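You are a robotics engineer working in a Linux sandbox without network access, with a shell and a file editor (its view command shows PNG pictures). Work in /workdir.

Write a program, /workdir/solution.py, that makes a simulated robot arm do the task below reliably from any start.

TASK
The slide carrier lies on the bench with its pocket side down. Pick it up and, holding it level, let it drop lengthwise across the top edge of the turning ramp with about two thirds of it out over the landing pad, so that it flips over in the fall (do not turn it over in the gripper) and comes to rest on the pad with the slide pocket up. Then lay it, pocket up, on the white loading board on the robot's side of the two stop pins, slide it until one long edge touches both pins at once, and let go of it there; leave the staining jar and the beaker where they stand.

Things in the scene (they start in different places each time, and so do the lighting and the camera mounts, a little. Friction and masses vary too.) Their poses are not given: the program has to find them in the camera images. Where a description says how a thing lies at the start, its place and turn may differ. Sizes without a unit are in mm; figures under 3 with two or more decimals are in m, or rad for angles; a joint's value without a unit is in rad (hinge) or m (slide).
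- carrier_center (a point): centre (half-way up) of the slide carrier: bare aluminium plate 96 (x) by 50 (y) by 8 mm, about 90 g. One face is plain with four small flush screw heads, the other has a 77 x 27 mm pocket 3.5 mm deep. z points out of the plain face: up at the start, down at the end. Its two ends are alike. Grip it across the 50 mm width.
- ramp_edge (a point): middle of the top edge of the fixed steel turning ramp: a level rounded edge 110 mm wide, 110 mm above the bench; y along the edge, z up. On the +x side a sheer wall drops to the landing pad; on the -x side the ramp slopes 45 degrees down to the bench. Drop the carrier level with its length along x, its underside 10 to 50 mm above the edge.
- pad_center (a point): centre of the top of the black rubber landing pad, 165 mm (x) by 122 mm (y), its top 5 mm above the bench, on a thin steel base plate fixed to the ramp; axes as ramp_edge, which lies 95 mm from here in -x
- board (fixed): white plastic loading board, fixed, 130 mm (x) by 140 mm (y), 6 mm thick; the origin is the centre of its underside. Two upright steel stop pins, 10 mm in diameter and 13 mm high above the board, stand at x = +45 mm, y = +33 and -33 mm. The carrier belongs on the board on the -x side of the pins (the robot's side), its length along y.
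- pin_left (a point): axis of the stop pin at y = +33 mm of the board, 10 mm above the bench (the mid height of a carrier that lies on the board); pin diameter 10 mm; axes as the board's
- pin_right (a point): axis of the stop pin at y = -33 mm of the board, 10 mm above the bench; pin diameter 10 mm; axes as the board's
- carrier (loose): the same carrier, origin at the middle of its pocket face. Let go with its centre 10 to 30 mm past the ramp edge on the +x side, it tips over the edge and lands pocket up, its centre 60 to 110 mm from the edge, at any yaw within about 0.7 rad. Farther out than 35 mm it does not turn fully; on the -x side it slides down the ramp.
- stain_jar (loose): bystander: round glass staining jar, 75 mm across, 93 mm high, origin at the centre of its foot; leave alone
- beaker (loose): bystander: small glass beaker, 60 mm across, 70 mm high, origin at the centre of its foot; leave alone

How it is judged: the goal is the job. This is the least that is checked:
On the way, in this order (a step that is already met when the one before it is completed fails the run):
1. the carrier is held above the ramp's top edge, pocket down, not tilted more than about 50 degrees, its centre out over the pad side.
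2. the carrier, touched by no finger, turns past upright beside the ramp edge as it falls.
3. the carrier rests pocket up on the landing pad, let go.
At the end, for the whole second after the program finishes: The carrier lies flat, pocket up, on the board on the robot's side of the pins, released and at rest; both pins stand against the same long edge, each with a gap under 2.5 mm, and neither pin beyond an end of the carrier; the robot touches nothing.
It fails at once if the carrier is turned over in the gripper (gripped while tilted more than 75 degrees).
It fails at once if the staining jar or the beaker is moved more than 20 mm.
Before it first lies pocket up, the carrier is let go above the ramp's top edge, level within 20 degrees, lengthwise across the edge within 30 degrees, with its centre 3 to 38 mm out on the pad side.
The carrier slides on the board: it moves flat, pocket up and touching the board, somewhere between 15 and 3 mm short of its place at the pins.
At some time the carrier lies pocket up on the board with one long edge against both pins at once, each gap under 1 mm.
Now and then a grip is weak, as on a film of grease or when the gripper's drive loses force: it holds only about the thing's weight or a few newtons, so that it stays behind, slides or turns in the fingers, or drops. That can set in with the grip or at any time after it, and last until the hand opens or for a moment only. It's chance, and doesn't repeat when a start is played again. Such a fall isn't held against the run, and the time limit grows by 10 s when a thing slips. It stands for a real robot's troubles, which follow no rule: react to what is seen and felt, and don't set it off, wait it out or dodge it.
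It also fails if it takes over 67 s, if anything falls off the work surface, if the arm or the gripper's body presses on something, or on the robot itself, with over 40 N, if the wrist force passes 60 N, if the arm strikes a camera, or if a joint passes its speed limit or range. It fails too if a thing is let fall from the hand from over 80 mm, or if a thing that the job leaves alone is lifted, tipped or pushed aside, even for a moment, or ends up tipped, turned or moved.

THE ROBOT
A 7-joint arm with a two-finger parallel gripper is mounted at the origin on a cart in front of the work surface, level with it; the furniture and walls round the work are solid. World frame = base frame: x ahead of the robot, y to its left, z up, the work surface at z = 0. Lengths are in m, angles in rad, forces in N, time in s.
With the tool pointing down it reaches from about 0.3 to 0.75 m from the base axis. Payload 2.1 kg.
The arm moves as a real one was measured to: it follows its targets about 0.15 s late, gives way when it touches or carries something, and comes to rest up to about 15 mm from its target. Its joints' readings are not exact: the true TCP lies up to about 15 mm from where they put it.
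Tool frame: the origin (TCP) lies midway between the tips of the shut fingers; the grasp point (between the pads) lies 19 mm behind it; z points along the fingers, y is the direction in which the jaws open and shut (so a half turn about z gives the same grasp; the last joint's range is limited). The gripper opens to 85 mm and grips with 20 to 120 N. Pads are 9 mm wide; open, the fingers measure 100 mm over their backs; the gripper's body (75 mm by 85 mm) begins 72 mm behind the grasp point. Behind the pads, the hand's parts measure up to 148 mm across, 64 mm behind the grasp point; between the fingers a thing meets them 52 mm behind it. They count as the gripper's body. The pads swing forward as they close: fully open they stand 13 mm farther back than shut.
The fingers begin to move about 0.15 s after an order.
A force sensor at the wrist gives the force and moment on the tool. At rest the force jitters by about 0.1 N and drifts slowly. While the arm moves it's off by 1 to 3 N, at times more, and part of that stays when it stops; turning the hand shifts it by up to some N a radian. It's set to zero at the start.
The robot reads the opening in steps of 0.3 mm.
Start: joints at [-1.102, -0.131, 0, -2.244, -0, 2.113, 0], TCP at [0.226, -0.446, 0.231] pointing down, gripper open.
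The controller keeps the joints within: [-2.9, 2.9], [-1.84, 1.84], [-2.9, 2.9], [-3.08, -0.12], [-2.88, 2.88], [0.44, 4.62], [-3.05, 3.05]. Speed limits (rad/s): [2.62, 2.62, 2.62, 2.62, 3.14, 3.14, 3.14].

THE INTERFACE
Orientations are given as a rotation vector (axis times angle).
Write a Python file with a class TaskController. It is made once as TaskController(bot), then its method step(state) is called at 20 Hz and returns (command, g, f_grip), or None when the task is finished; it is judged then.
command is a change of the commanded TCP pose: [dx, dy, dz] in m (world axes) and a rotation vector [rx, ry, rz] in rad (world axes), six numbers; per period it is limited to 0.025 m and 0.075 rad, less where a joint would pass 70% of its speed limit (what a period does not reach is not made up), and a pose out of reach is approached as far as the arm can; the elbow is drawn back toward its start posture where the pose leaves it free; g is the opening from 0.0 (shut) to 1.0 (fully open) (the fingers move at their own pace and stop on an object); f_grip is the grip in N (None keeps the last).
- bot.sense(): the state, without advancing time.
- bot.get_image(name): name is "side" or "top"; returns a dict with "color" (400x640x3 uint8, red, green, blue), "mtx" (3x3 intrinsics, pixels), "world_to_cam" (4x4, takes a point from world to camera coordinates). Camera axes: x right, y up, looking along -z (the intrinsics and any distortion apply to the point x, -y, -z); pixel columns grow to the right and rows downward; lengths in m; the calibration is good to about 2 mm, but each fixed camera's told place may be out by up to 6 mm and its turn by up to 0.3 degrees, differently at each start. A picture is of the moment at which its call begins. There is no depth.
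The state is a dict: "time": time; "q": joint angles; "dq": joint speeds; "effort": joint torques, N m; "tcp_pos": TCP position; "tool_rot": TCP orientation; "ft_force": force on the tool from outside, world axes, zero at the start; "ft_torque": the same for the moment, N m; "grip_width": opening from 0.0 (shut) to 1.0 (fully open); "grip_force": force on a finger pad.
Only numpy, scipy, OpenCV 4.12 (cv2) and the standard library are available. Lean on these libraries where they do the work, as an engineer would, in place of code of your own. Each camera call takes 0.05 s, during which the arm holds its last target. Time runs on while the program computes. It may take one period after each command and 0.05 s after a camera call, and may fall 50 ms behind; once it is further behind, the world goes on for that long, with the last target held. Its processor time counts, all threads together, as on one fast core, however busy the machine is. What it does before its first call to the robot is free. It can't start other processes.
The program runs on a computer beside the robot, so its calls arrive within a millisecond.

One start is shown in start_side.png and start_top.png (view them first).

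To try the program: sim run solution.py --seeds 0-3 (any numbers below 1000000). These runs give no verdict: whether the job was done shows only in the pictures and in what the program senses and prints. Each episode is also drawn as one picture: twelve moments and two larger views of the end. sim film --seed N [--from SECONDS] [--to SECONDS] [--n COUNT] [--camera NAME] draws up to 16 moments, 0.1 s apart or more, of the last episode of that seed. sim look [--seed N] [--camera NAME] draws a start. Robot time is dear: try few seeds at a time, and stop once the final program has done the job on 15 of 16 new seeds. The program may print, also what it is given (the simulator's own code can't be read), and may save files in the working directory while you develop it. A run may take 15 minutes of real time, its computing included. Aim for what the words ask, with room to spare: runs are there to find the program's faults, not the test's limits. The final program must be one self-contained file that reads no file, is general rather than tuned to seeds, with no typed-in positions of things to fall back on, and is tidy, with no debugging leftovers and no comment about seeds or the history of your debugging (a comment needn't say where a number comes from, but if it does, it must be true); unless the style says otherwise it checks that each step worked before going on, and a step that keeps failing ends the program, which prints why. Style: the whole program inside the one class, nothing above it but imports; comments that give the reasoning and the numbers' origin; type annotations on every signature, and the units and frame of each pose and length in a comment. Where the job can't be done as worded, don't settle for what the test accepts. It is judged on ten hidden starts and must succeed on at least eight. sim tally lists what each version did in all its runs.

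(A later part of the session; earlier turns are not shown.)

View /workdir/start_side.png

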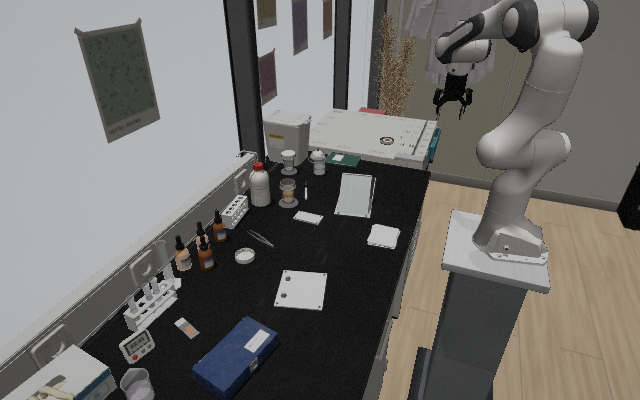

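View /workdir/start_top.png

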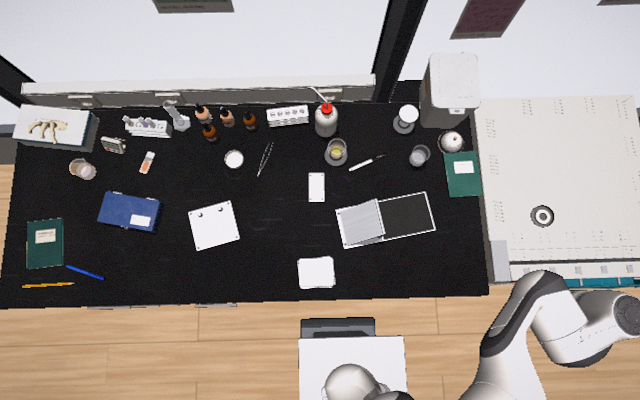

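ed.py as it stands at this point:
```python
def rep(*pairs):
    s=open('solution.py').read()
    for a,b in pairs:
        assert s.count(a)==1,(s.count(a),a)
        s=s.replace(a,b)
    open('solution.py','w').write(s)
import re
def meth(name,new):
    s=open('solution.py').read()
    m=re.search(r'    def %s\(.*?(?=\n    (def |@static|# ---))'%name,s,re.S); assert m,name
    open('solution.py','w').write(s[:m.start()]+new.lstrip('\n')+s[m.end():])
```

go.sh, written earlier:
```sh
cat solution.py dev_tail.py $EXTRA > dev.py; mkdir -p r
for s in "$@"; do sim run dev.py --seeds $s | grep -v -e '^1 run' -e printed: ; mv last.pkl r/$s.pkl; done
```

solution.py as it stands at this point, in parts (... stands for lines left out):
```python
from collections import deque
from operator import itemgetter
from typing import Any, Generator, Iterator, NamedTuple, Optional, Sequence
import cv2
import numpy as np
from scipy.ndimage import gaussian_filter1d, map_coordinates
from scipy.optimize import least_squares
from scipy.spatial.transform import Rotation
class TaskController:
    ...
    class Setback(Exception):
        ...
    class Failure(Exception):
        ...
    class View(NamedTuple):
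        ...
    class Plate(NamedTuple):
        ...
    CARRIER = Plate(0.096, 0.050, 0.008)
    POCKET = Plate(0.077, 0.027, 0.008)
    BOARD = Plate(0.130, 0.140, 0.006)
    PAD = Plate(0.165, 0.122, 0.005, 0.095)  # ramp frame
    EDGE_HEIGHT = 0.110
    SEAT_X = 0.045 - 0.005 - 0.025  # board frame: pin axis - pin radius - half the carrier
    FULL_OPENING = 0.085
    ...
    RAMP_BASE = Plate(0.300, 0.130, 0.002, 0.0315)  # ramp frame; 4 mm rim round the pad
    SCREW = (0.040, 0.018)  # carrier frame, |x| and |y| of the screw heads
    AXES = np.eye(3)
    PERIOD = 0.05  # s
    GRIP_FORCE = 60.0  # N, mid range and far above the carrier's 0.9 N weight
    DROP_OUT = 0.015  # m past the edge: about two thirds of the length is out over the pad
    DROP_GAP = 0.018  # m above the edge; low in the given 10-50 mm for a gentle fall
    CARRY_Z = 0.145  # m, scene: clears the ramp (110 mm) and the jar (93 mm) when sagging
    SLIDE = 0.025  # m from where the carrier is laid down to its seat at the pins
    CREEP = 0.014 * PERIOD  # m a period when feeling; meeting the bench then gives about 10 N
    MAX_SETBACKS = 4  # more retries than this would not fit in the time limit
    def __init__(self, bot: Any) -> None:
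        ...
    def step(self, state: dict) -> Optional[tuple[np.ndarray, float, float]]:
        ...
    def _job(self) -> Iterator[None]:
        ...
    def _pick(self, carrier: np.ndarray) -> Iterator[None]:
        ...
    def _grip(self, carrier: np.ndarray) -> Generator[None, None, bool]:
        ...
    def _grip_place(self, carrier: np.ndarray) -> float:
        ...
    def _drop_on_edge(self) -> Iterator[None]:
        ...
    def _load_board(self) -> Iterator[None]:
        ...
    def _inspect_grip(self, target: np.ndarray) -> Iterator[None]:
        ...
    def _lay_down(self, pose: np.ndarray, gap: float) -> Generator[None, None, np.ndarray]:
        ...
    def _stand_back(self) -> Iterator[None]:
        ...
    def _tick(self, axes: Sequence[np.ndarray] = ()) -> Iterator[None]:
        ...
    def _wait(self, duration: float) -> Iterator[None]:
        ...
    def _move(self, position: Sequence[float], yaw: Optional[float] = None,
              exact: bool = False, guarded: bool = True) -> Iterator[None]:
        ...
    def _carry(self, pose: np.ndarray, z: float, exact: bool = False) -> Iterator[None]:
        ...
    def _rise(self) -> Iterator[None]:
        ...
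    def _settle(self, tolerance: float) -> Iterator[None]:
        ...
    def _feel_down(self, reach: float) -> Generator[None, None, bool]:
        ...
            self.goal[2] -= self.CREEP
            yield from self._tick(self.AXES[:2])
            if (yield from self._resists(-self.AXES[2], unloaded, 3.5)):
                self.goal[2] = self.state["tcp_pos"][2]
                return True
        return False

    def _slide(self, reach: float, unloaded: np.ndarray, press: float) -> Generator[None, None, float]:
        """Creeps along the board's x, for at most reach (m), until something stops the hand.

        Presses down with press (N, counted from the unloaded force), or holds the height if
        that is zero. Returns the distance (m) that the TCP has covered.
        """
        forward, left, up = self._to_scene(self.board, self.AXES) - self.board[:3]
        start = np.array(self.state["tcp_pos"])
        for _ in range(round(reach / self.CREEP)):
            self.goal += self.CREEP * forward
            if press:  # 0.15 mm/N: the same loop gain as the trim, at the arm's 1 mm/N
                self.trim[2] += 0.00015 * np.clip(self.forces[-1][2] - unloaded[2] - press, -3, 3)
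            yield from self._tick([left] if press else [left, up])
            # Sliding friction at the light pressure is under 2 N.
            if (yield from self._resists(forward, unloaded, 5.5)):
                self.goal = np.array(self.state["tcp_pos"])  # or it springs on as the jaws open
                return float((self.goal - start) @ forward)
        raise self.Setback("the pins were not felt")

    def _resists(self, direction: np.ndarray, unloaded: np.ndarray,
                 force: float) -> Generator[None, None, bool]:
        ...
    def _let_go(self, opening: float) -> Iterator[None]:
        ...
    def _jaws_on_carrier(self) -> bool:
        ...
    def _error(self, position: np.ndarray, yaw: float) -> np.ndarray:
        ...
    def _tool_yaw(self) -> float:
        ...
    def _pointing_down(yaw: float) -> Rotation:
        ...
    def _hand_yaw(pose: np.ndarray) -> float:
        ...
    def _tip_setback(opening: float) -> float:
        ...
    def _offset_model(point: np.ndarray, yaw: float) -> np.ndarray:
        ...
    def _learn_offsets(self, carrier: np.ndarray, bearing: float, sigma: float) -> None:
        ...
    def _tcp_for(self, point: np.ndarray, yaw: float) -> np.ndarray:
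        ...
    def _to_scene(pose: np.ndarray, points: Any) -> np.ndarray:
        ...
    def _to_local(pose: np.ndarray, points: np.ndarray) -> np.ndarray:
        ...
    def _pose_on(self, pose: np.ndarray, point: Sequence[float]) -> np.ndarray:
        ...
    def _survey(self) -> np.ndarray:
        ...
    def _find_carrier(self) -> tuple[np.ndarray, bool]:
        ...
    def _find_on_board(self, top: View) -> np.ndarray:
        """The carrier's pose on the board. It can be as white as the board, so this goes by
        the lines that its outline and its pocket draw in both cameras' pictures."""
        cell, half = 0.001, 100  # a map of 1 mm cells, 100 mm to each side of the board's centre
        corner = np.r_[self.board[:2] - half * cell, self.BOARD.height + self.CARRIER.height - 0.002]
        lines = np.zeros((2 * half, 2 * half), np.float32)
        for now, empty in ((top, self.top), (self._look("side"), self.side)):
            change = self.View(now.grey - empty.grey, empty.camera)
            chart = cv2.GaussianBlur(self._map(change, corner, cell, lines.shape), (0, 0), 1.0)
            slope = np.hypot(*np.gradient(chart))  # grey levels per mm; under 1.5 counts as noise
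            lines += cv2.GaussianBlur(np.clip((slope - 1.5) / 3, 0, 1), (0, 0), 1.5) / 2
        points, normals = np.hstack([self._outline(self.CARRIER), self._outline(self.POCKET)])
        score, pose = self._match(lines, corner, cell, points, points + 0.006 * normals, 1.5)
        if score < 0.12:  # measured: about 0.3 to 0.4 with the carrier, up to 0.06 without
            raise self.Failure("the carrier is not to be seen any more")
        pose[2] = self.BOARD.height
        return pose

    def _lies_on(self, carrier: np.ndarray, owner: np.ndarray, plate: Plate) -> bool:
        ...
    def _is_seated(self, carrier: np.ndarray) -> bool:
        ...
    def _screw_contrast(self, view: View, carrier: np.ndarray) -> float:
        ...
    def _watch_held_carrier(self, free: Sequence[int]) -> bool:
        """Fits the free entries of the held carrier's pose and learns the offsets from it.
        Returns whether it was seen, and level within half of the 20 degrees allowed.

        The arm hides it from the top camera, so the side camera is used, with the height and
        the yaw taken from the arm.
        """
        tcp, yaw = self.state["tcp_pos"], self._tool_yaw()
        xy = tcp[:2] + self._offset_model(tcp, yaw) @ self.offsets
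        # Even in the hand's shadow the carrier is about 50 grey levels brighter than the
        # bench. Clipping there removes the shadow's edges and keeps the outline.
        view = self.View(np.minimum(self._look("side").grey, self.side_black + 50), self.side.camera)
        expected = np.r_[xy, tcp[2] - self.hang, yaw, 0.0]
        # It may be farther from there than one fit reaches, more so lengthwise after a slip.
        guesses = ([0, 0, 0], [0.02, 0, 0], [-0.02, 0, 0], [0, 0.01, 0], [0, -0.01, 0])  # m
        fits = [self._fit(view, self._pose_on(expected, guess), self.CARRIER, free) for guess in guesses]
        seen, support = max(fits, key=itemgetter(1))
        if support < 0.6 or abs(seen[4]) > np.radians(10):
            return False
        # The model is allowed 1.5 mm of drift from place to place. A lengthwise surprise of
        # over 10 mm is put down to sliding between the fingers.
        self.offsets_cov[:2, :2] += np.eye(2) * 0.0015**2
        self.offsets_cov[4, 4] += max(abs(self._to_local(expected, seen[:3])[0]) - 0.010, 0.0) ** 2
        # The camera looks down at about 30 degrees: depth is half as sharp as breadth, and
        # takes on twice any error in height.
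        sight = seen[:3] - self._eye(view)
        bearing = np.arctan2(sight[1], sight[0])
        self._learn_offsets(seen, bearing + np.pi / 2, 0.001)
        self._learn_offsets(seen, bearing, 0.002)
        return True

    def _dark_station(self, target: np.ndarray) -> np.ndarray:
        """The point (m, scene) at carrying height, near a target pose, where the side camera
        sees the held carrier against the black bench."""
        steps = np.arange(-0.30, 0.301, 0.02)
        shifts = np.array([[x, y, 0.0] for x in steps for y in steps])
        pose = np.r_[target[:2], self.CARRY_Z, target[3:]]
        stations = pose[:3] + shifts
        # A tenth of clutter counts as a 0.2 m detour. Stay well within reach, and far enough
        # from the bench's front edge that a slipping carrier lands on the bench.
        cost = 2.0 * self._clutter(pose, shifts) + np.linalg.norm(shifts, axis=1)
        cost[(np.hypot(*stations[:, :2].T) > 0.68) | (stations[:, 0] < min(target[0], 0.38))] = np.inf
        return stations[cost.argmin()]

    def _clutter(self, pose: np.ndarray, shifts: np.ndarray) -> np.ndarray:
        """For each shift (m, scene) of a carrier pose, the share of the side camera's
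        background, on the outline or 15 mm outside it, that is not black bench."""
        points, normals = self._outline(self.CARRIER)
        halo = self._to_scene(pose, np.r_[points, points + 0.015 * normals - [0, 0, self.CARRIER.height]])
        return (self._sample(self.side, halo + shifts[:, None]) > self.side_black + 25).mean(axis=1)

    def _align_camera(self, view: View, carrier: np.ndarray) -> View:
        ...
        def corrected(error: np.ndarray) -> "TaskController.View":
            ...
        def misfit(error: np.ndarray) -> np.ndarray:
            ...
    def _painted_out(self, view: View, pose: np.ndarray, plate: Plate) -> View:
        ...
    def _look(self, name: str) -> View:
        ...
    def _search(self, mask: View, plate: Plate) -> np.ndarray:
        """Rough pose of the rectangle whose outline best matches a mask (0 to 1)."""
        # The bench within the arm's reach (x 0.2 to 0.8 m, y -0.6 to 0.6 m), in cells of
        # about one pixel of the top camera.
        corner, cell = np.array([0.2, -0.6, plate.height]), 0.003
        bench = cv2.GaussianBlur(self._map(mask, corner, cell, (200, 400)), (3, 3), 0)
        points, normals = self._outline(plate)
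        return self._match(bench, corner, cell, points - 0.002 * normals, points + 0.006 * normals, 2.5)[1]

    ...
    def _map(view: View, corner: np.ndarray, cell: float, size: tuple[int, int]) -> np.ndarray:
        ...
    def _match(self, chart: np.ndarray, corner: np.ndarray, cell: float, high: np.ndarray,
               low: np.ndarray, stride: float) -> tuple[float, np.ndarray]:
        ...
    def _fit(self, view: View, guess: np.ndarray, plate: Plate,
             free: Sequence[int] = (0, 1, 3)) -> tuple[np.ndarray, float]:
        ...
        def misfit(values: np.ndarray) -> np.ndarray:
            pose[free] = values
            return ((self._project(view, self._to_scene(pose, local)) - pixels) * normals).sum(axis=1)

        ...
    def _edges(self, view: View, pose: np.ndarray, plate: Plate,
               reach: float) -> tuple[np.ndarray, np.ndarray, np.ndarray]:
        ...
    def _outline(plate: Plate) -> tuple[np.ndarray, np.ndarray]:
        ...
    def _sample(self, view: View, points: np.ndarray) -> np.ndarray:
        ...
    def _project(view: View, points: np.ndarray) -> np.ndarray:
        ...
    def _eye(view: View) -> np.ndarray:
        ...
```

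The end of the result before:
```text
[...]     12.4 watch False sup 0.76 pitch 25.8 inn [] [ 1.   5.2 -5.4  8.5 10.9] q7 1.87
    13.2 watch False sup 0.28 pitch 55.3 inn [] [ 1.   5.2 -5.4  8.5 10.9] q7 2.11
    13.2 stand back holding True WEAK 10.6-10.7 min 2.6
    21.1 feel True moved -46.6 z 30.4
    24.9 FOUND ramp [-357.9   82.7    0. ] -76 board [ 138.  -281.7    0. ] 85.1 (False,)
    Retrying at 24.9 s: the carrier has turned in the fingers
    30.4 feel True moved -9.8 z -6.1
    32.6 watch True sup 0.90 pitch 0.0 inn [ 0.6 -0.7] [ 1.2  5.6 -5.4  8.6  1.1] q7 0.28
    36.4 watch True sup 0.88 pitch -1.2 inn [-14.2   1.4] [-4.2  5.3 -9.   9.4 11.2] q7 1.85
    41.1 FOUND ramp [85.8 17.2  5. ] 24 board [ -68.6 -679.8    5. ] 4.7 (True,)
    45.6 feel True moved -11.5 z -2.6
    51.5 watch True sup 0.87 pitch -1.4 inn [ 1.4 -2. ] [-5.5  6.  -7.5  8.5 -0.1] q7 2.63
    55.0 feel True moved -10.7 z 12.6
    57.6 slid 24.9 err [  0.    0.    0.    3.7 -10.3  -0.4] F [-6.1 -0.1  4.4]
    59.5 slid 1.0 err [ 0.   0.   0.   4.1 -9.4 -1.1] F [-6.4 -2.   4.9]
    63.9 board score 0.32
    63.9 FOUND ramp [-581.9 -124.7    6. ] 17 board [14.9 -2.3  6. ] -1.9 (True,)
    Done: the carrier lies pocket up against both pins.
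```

```bash
cd /workdir; awk 'length>100{print FNR": "$0}' solution.py; python3 - <<'E'
from ed import *
rep(("def _slide(self, reach: float, unloaded: np.ndarray, press: float)","def _slide(self, reach: float, unloaded: np.ndarray,\n               press: float)"),
("        cost[(np.hypot(*stations[:, :2].T) > 0.68) | (stations[:, 0] < min(target[0], 0.38))] = np.inf","        x, y, _ = stations.T\n        cost[(np.hypot(x, y) > 0.68) | (x < min(target[0], 0.38))] = np.inf"),
("        halo = self._to_scene(pose, np.r_[points, points + 0.015 * normals - [0, 0, self.CARRIER.height]])\n        return (self._sample(self.side, halo + shifts[:, None]) >","        outside = points + 0.015 * normals - [0, 0, self.CARRIER.height]\n        halos = self._to_scene(pose, np.r_[points, outside]) + shifts[:, None]\n        return (self._sample(self.side, halos) >"),
("""        guesses = ([0, 0, 0], [0.02, 0, 0], [-0.02, 0, 0], [0, 0.01, 0], [0, -0.01, 0])  # m
        fits = [self._fit(view, self._pose_on(expected, guess), self.CARRIER, free) for guess in guesses]""","""        shifts = ([0, 0, 0], [0.02, 0, 0], [-0.02, 0, 0], [0, 0.01, 0], [0, -0.01, 0])  # m
        guesses = [self._pose_on(expected, shift) for shift in shifts]
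        fits = [self._fit(view, guess, self.CARRIER, free) for guess in guesses]"""),
("""        view = self.View(np.minimum(self._look("side").grey, self.side_black + 50), self.side.camera)""","""        clipped = np.minimum(self._look("side").grey, self.side_black + 50)
        view = self.View(clipped, self.side.camera)"""),
("        corner = np.r_[self.board[:2] - half * cell, self.BOARD.height + self.CARRIER.height - 0.002]","        z = self.BOARD.height + self.CARRIER.height - 0.002  # half way down the pocket's walls\n        corner = np.r_[self.board[:2] - half * cell, z]"),
("        return self._match(bench, corner, cell, points - 0.002 * normals, points + 0.006 * normals, 2.5)[1]","        inside, outside = points - 0.002 * normals, points + 0.006 * normals\n        return self._match(bench, corner, cell, inside, outside, 2.5)[1]"),
("            return ((self._project(view, self._to_scene(pose, local)) - pixels) * normals).sum(axis=1)","            drawn = self._project(view, self._to_scene(pose, local))\n            return ((drawn - pixels) * normals).sum(axis=1)"))
E
awk 'length>100{print FNR": "$0}' solution.py; sim run solution.py --seeds 100-107
```

```text
367:     def _slide(self, reach: float, unloaded: np.ndarray, press: float) -> Generator[None, None, float]:
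524:         corner = np.r_[self.board[:2] - half * cell, self.BOARD.height + self.CARRIER.height - 0.002]
569:         view = self.View(np.minimum(self._look("side").grey, self.side_black + 50), self.side.camera)
573:         fits = [self._fit(view, self._pose_on(expected, guess), self.CARRIER, free) for guess in guesses]
599:         cost[(np.hypot(*stations[:, :2].T) > 0.68) | (stations[:, 0] < min(target[0], 0.38))] = np.inf
606:         halo = self._to_scene(pose, np.r_[points, points + 0.015 * normals - [0, 0, self.CARRIER.height]])
657:         return self._match(bench, corner, cell, points - 0.002 * normals, points + 0.006 * normals, 2.5)[1]
692:             return ((self._project(view, self._to_scene(pose, local)) - pixels) * normals).sum(axis=1)
seed 100: ran (42.09 s, 0.89 s of it while the program computed)
  peaks (forces smoothed over 0.04 s; joint_speed as a share of its limit): {'wrist_N': 14.33, 'joint_speed': 0.45}
  printed:
    Done: the carrier lies pocket up against both pins.
seed 101: ran (42.68 s, 0.78 s of it while the program computed)
  peaks (forces smoothed over 0.04 s; joint_speed as a share of its limit): {'wrist_N': 11.89, 'joint_speed': 0.39}
  printed:
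    Done: the carrier lies pocket up against both pins.
seed 102: ran (41.92 s, 0.77 s of it while the program computed)
  peaks (forces smoothed over 0.04 s; joint_speed as a share of its limit): {'wrist_N': 14.29, 'joint_speed': 0.43}
  printed:
    Done: the carrier lies pocket up against both pins.
seed 103: ran (42.63 s, 0.73 s of it while the program computed)
  peaks (forces smoothed over 0.04 s; joint_speed as a share of its limit): {'wrist_N': 13.58, 'joint_speed': 0.45}
  printed:
    Done: the carrier lies pocket up against both pins.
seed 104: ran (39.8 s, 0.8 s of it while the program computed)
  peaks (forces smoothed over 0.04 s; joint_speed as a share of its limit): {'wrist_N': 14.1, 'joint_speed': 0.39}
  printed:
    Done: the carrier lies pocket up against both pins.
seed 105: ran (42.26 s, 0.81 s of it while the program computed)
  peaks (forces smoothed over 0.04 s; joint_speed as a share of its limit): {'wrist_N': 15.91, 'joint_speed': 0.33}
  printed:
    Done: the carrier lies pocket up against both pins.
seed 106: ran (41.31 s, 0.81 s of it while the program computed)
  peaks (forces smoothed over 0.04 s; joint_speed as a share of its limit): {'wrist_N': 8.72, 'joint_speed': 0.37}
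  printed:
    Done: the carrier lies pocket up against both pins.
seed 107: ran (42.35 s, 0.75 s of it while the program computed)
  peaks (forces smoothed over 0.04 s; joint_speed as a share of its limit): {'wrist_N': 14.93, 'joint_speed': 0.41}
  printed:
    Done: the carrier lies pocket up against both pins.
seed 100 drawn, picture: /workdir/pics/film_46_100.png
seed 101 drawn, picture: /workdir/pics/film_46_101.png
seed 102 drawn, picture: /workdir/pics/film_46_102.png
seed 103 drawn, picture: /workdir/pics/film_46_103.png
seed 104 drawn, picture: /workdir/pics/film_46_104.png
seed 105 drawn, picture: /workdir/pics/film_46_105.png
seed 106 drawn, picture: /workdir/pics/film_46_106.png
seed 107 drawn, picture: /workdir/pics/film_46_107.png
8 run
```

```bash
cd /workdir; sim run solution.py --seeds 108-115 | grep -v -e drawn -e printed:; sim tally | tail -4; python3 - <<'E'
import cv2,glob,numpy as np
o=[]
for s in range(100,116):
    a=cv2.imread(glob.glob(f'pics/film_*_{s}.png')[0])[675:,:600]
    g=a[185:335,140:290].mean(2).astype(np.float32); y,x=np.unravel_index(cv2.blur(g,(47,47),borderType=cv2.BORDER_CONSTANT).argmax(),g.shape)
    c=cv2.resize(a[185+y-36:185+y+36,140+x-36:140+x+36],None,fx=5,fy=5,interpolation=cv2.INTER_CUBIC); cv2.putText(c,str(s),(4,20),0,.7,(0,0,255),2); o.append(c)
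cv2.imwrite('o.png',np.vstack([np.hstack(o[i:i+4]) for i in range(0,16,4)]))
E
```

View /workdir/o.png

View /workdir/pics/film_46_103.png

```text
seed 108: ran (42.28 s, 0.78 s of it while the program computed)
  peaks (forces smoothed over 0.04 s; joint_speed as a share of its limit): {'wrist_N': 10.1, 'joint_speed': 0.37}
    Done: the carrier lies pocket up against both pins.
seed 109: ran (41.97 s, 0.72 s of it while the program computed)
  peaks (forces smoothed over 0.04 s; joint_speed as a share of its limit): {'wrist_N': 10.05, 'joint_speed': 0.37}
    Done: the carrier lies pocket up against both pins.
seed 110: ran (41.08 s, 0.73 s of it while the program computed)
  peaks (forces smoothed over 0.04 s; joint_speed as a share of its limit): {'wrist_N': 14.19, 'joint_speed': 0.37}
    Done: the carrier lies pocket up against both pins.
seed 111: ran (42.99 s, 0.79 s of it while the program computed)
  peaks (forces smoothed over 0.04 s; joint_speed as a share of its limit): {'wrist_N': 9.29, 'joint_speed': 0.39}
    Done: the carrier lies pocket up against both pins.
seed 112: ran (40.9 s, 0.85 s of it while the program computed)
  peaks (forces smoothed over 0.04 s; joint_speed as a share of its limit): {'wrist_N': 13.79, 'joint_speed': 0.3}
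    Done: the carrier lies pocket up against both pins.
seed 113: ran (41.05 s, 0.85 s of it while the program computed)
  peaks (forces smoothed over 0.04 s; joint_speed as a share of its limit): {'wrist_N': 15.08, 'joint_speed': 0.38}
    Done: the carrier lies pocket up against both pins.
seed 114: ran (41.94 s, 0.89 s of it while the program computed)
  peaks (forces smoothed over 0.04 s; joint_speed as a share of its limit): {'wrist_N': 14.79, 'joint_speed': 0.38}
    Done: the carrier lies pocket up against both pins.
seed 115: ran (43.14 s, 0.94 s of it while the program computed)
  peaks (forces smoothed over 0.04 s; joint_speed as a share of its limit): {'wrist_N': 16.02, 'joint_speed': 0.39}
    Done: the carrier lies pocket up against both pins.
8 run
version 9, dev.py: 1 runs, on seeds 23; peak wrist force 12 N, highest fall 76 mm, largest shift of a thing to be left alone 0 mm
version 10, dev.py: 1 runs, on seeds 24; peak wrist force 25 N, highest fall 0 mm, largest shift of a thing to be left alone 0 mm
version 11, dev.py: 1 runs, on seeds 24; peak wrist force 12 N, highest fall 36 mm, largest shift of a thing to be left alone 0 mm
version 12, solution.py as it stands: 16 runs, on seeds 100-115; peak wrist force 16 N, highest fall 44 mm, largest shift of a thing to be left alone 0 mm
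```

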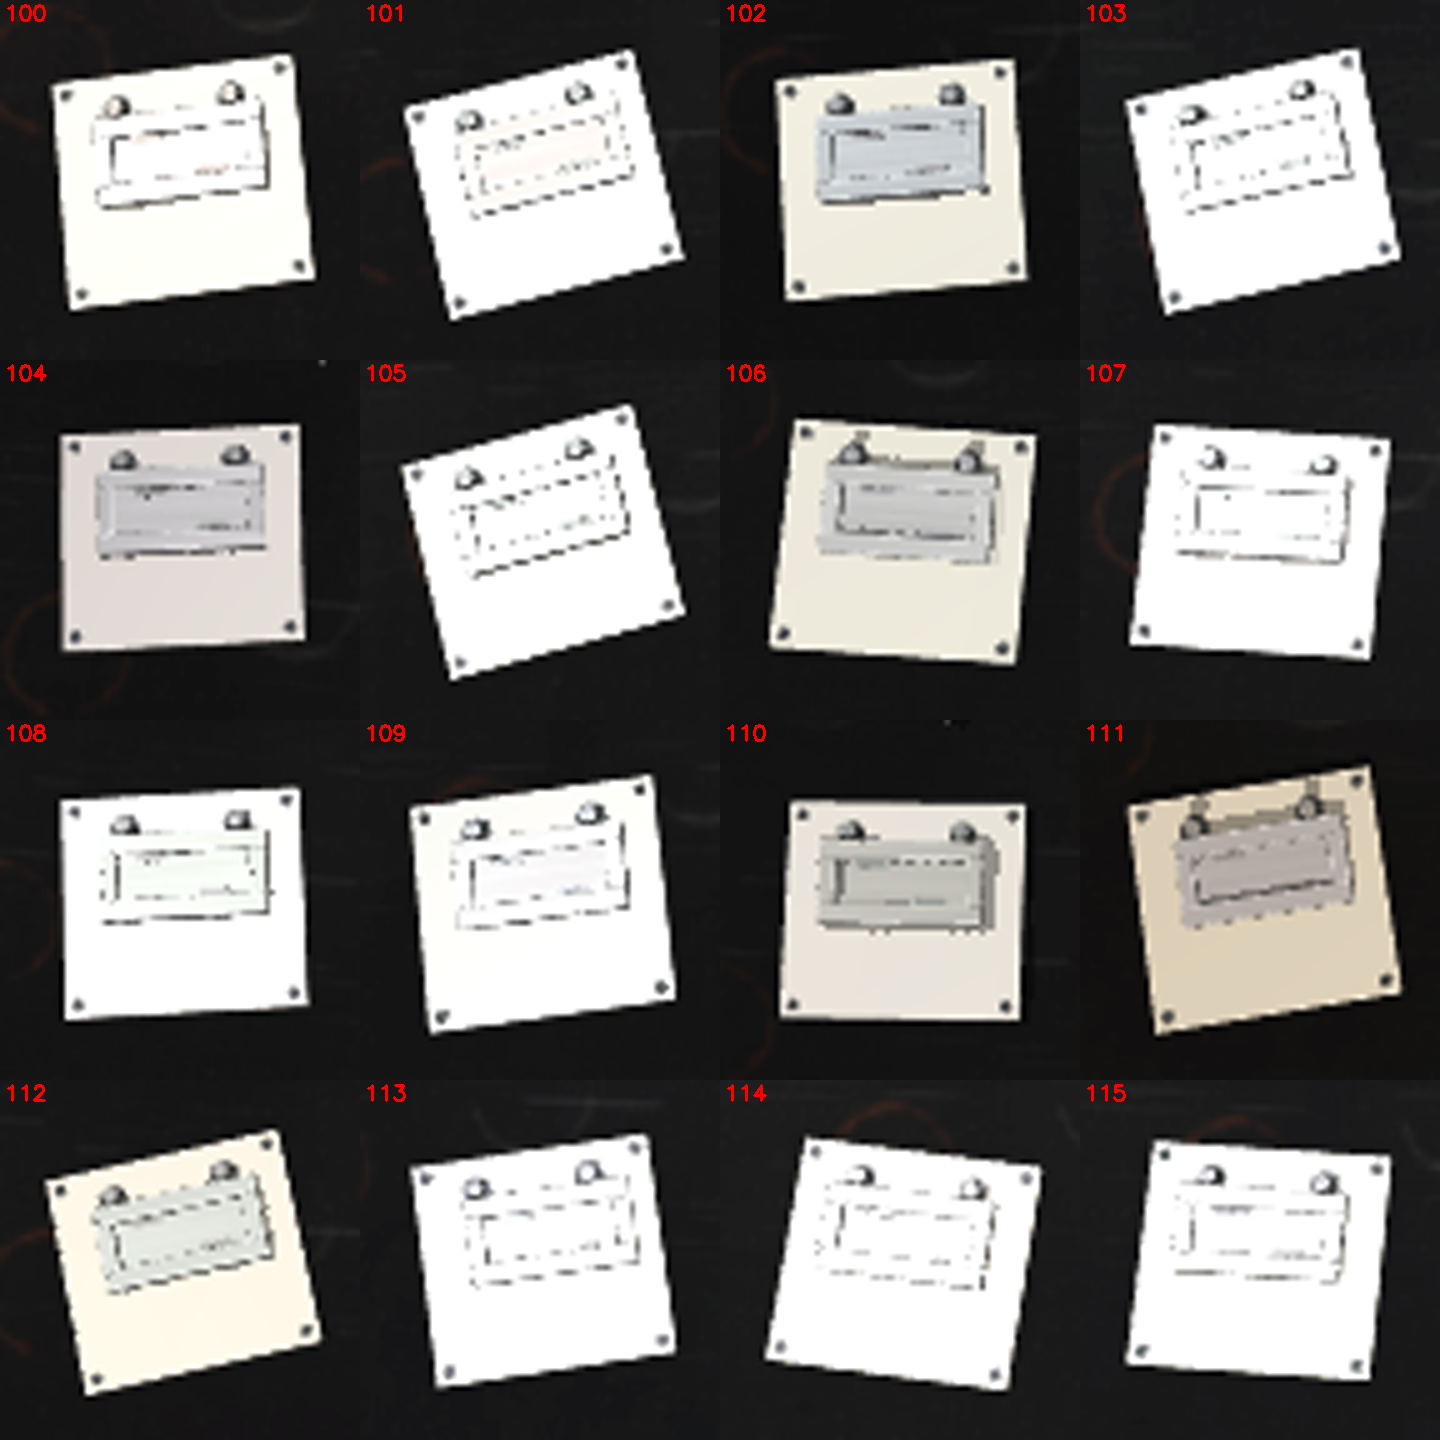

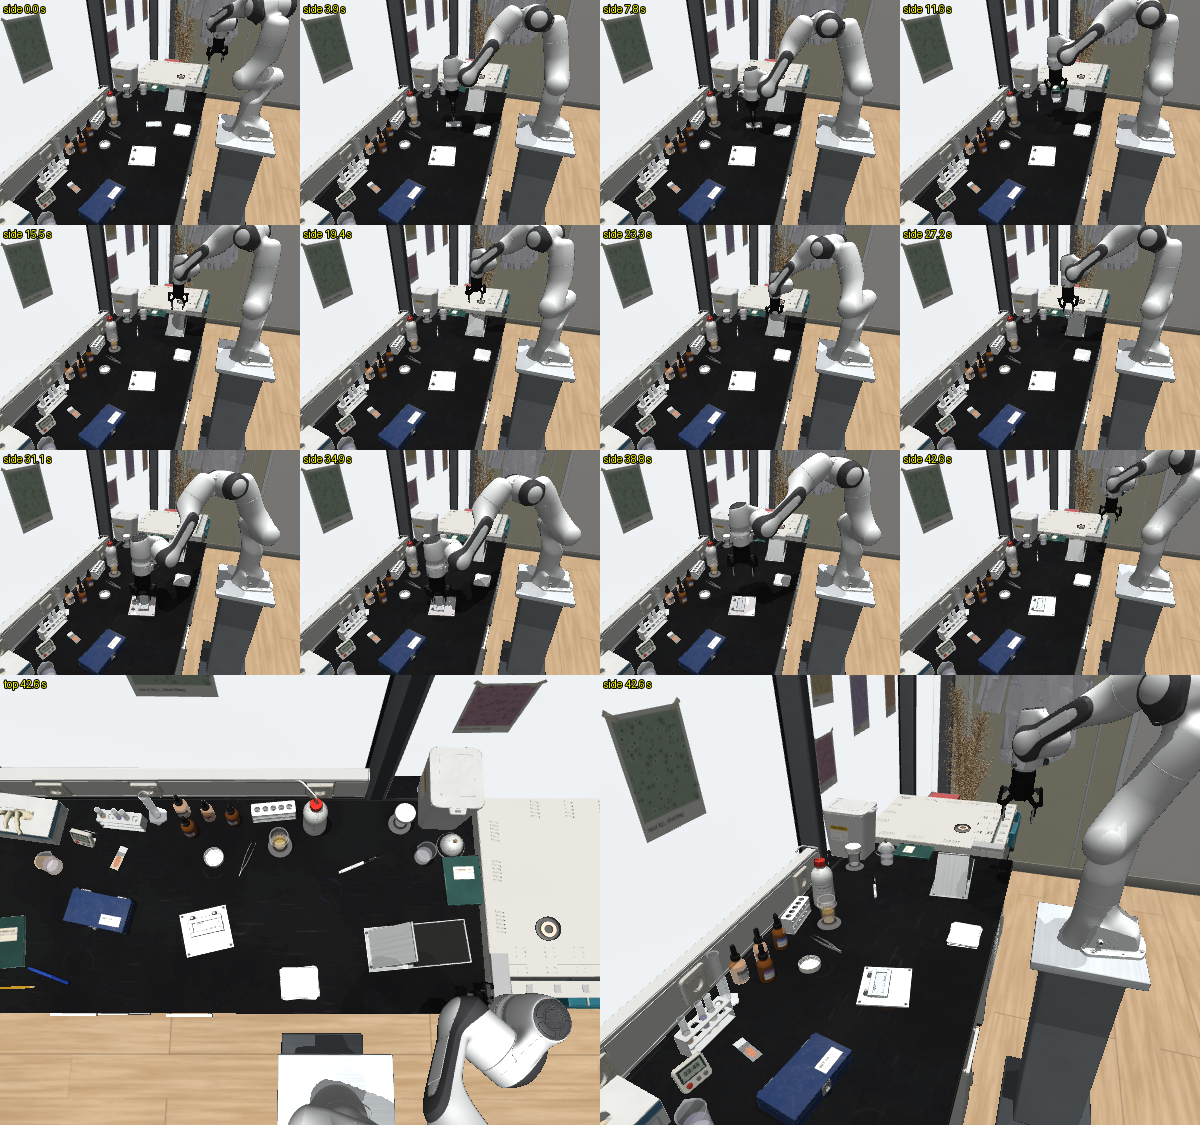

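```bash
cd /workdir; sim tally; mkdir -p scratch; for f in *.py *.pkl go.sh o.png o2.png d r __pycache__; do [ "$f" != solution.py ] && [ -e "$f" ] && mv "$f" scratch/; done; ls; grep -nE "seed|open\(|pickle" solution.py
```

```text
version 1, grab.py: 14 runs, on seeds 0-11; peak wrist force 0 N, highest fall 0 mm, largest shift of a thing to be left alone 0 mm
version 2, exp.py: 1 runs, on seeds 0; peak wrist force 10 N, highest fall 29 mm, largest shift of a thing to be left alone 0 mm
version 3, dev.py: 2 runs, on seeds 1,5; peak wrist force 60 N, highest fall 30 mm, largest shift of a thing to be left alone 0 mm
version 4, dev.py: 2 runs, on seeds 1,5; peak wrist force 13 N, highest fall 42 mm, largest shift of a thing to be left alone 0 mm
version 5, dev.py: 3 runs, on seeds 0-1,5; peak wrist force 13 N, highest fall 35 mm, largest shift of a thing to be left alone 0 mm
version 6, dev.py: 6 runs, on seeds 12-17; peak wrist force 17 N, highest fall 48 mm, largest shift of a thing to be left alone 0 mm
version 7, dev.py: 6 runs, on seeds 16-21; peak wrist force 15 N, highest fall 36 mm, largest shift of a thing to be left alone 0 mm
version 8, dev.py: 1 runs, on seeds 22; peak wrist force 15 N, highest fall 97 mm, largest shift of a thing to be left alone 0 mm
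version 9, dev.py: 1 runs, on seeds 23; peak wrist force 12 N, highest fall 76 mm, largest shift of a thing to be left alone 0 mm
version 10, dev.py: 1 runs, on seeds 24; peak wrist force 25 N, highest fall 0 mm, largest shift of a thing to be left alone 0 mm
version 11, dev.py: 1 runs, on seeds 24; peak wrist force 12 N, highest fall 36 mm, largest shift of a thing to be left alone 0 mm
version 12, solution.py as it stands: 16 runs, on seeds 100-115; peak wrist force 16 N, highest fall 44 mm, largest shift of a thing to be left alone 0 mm
pics
scratch
solution.py
start_side.png
start_top.png
```

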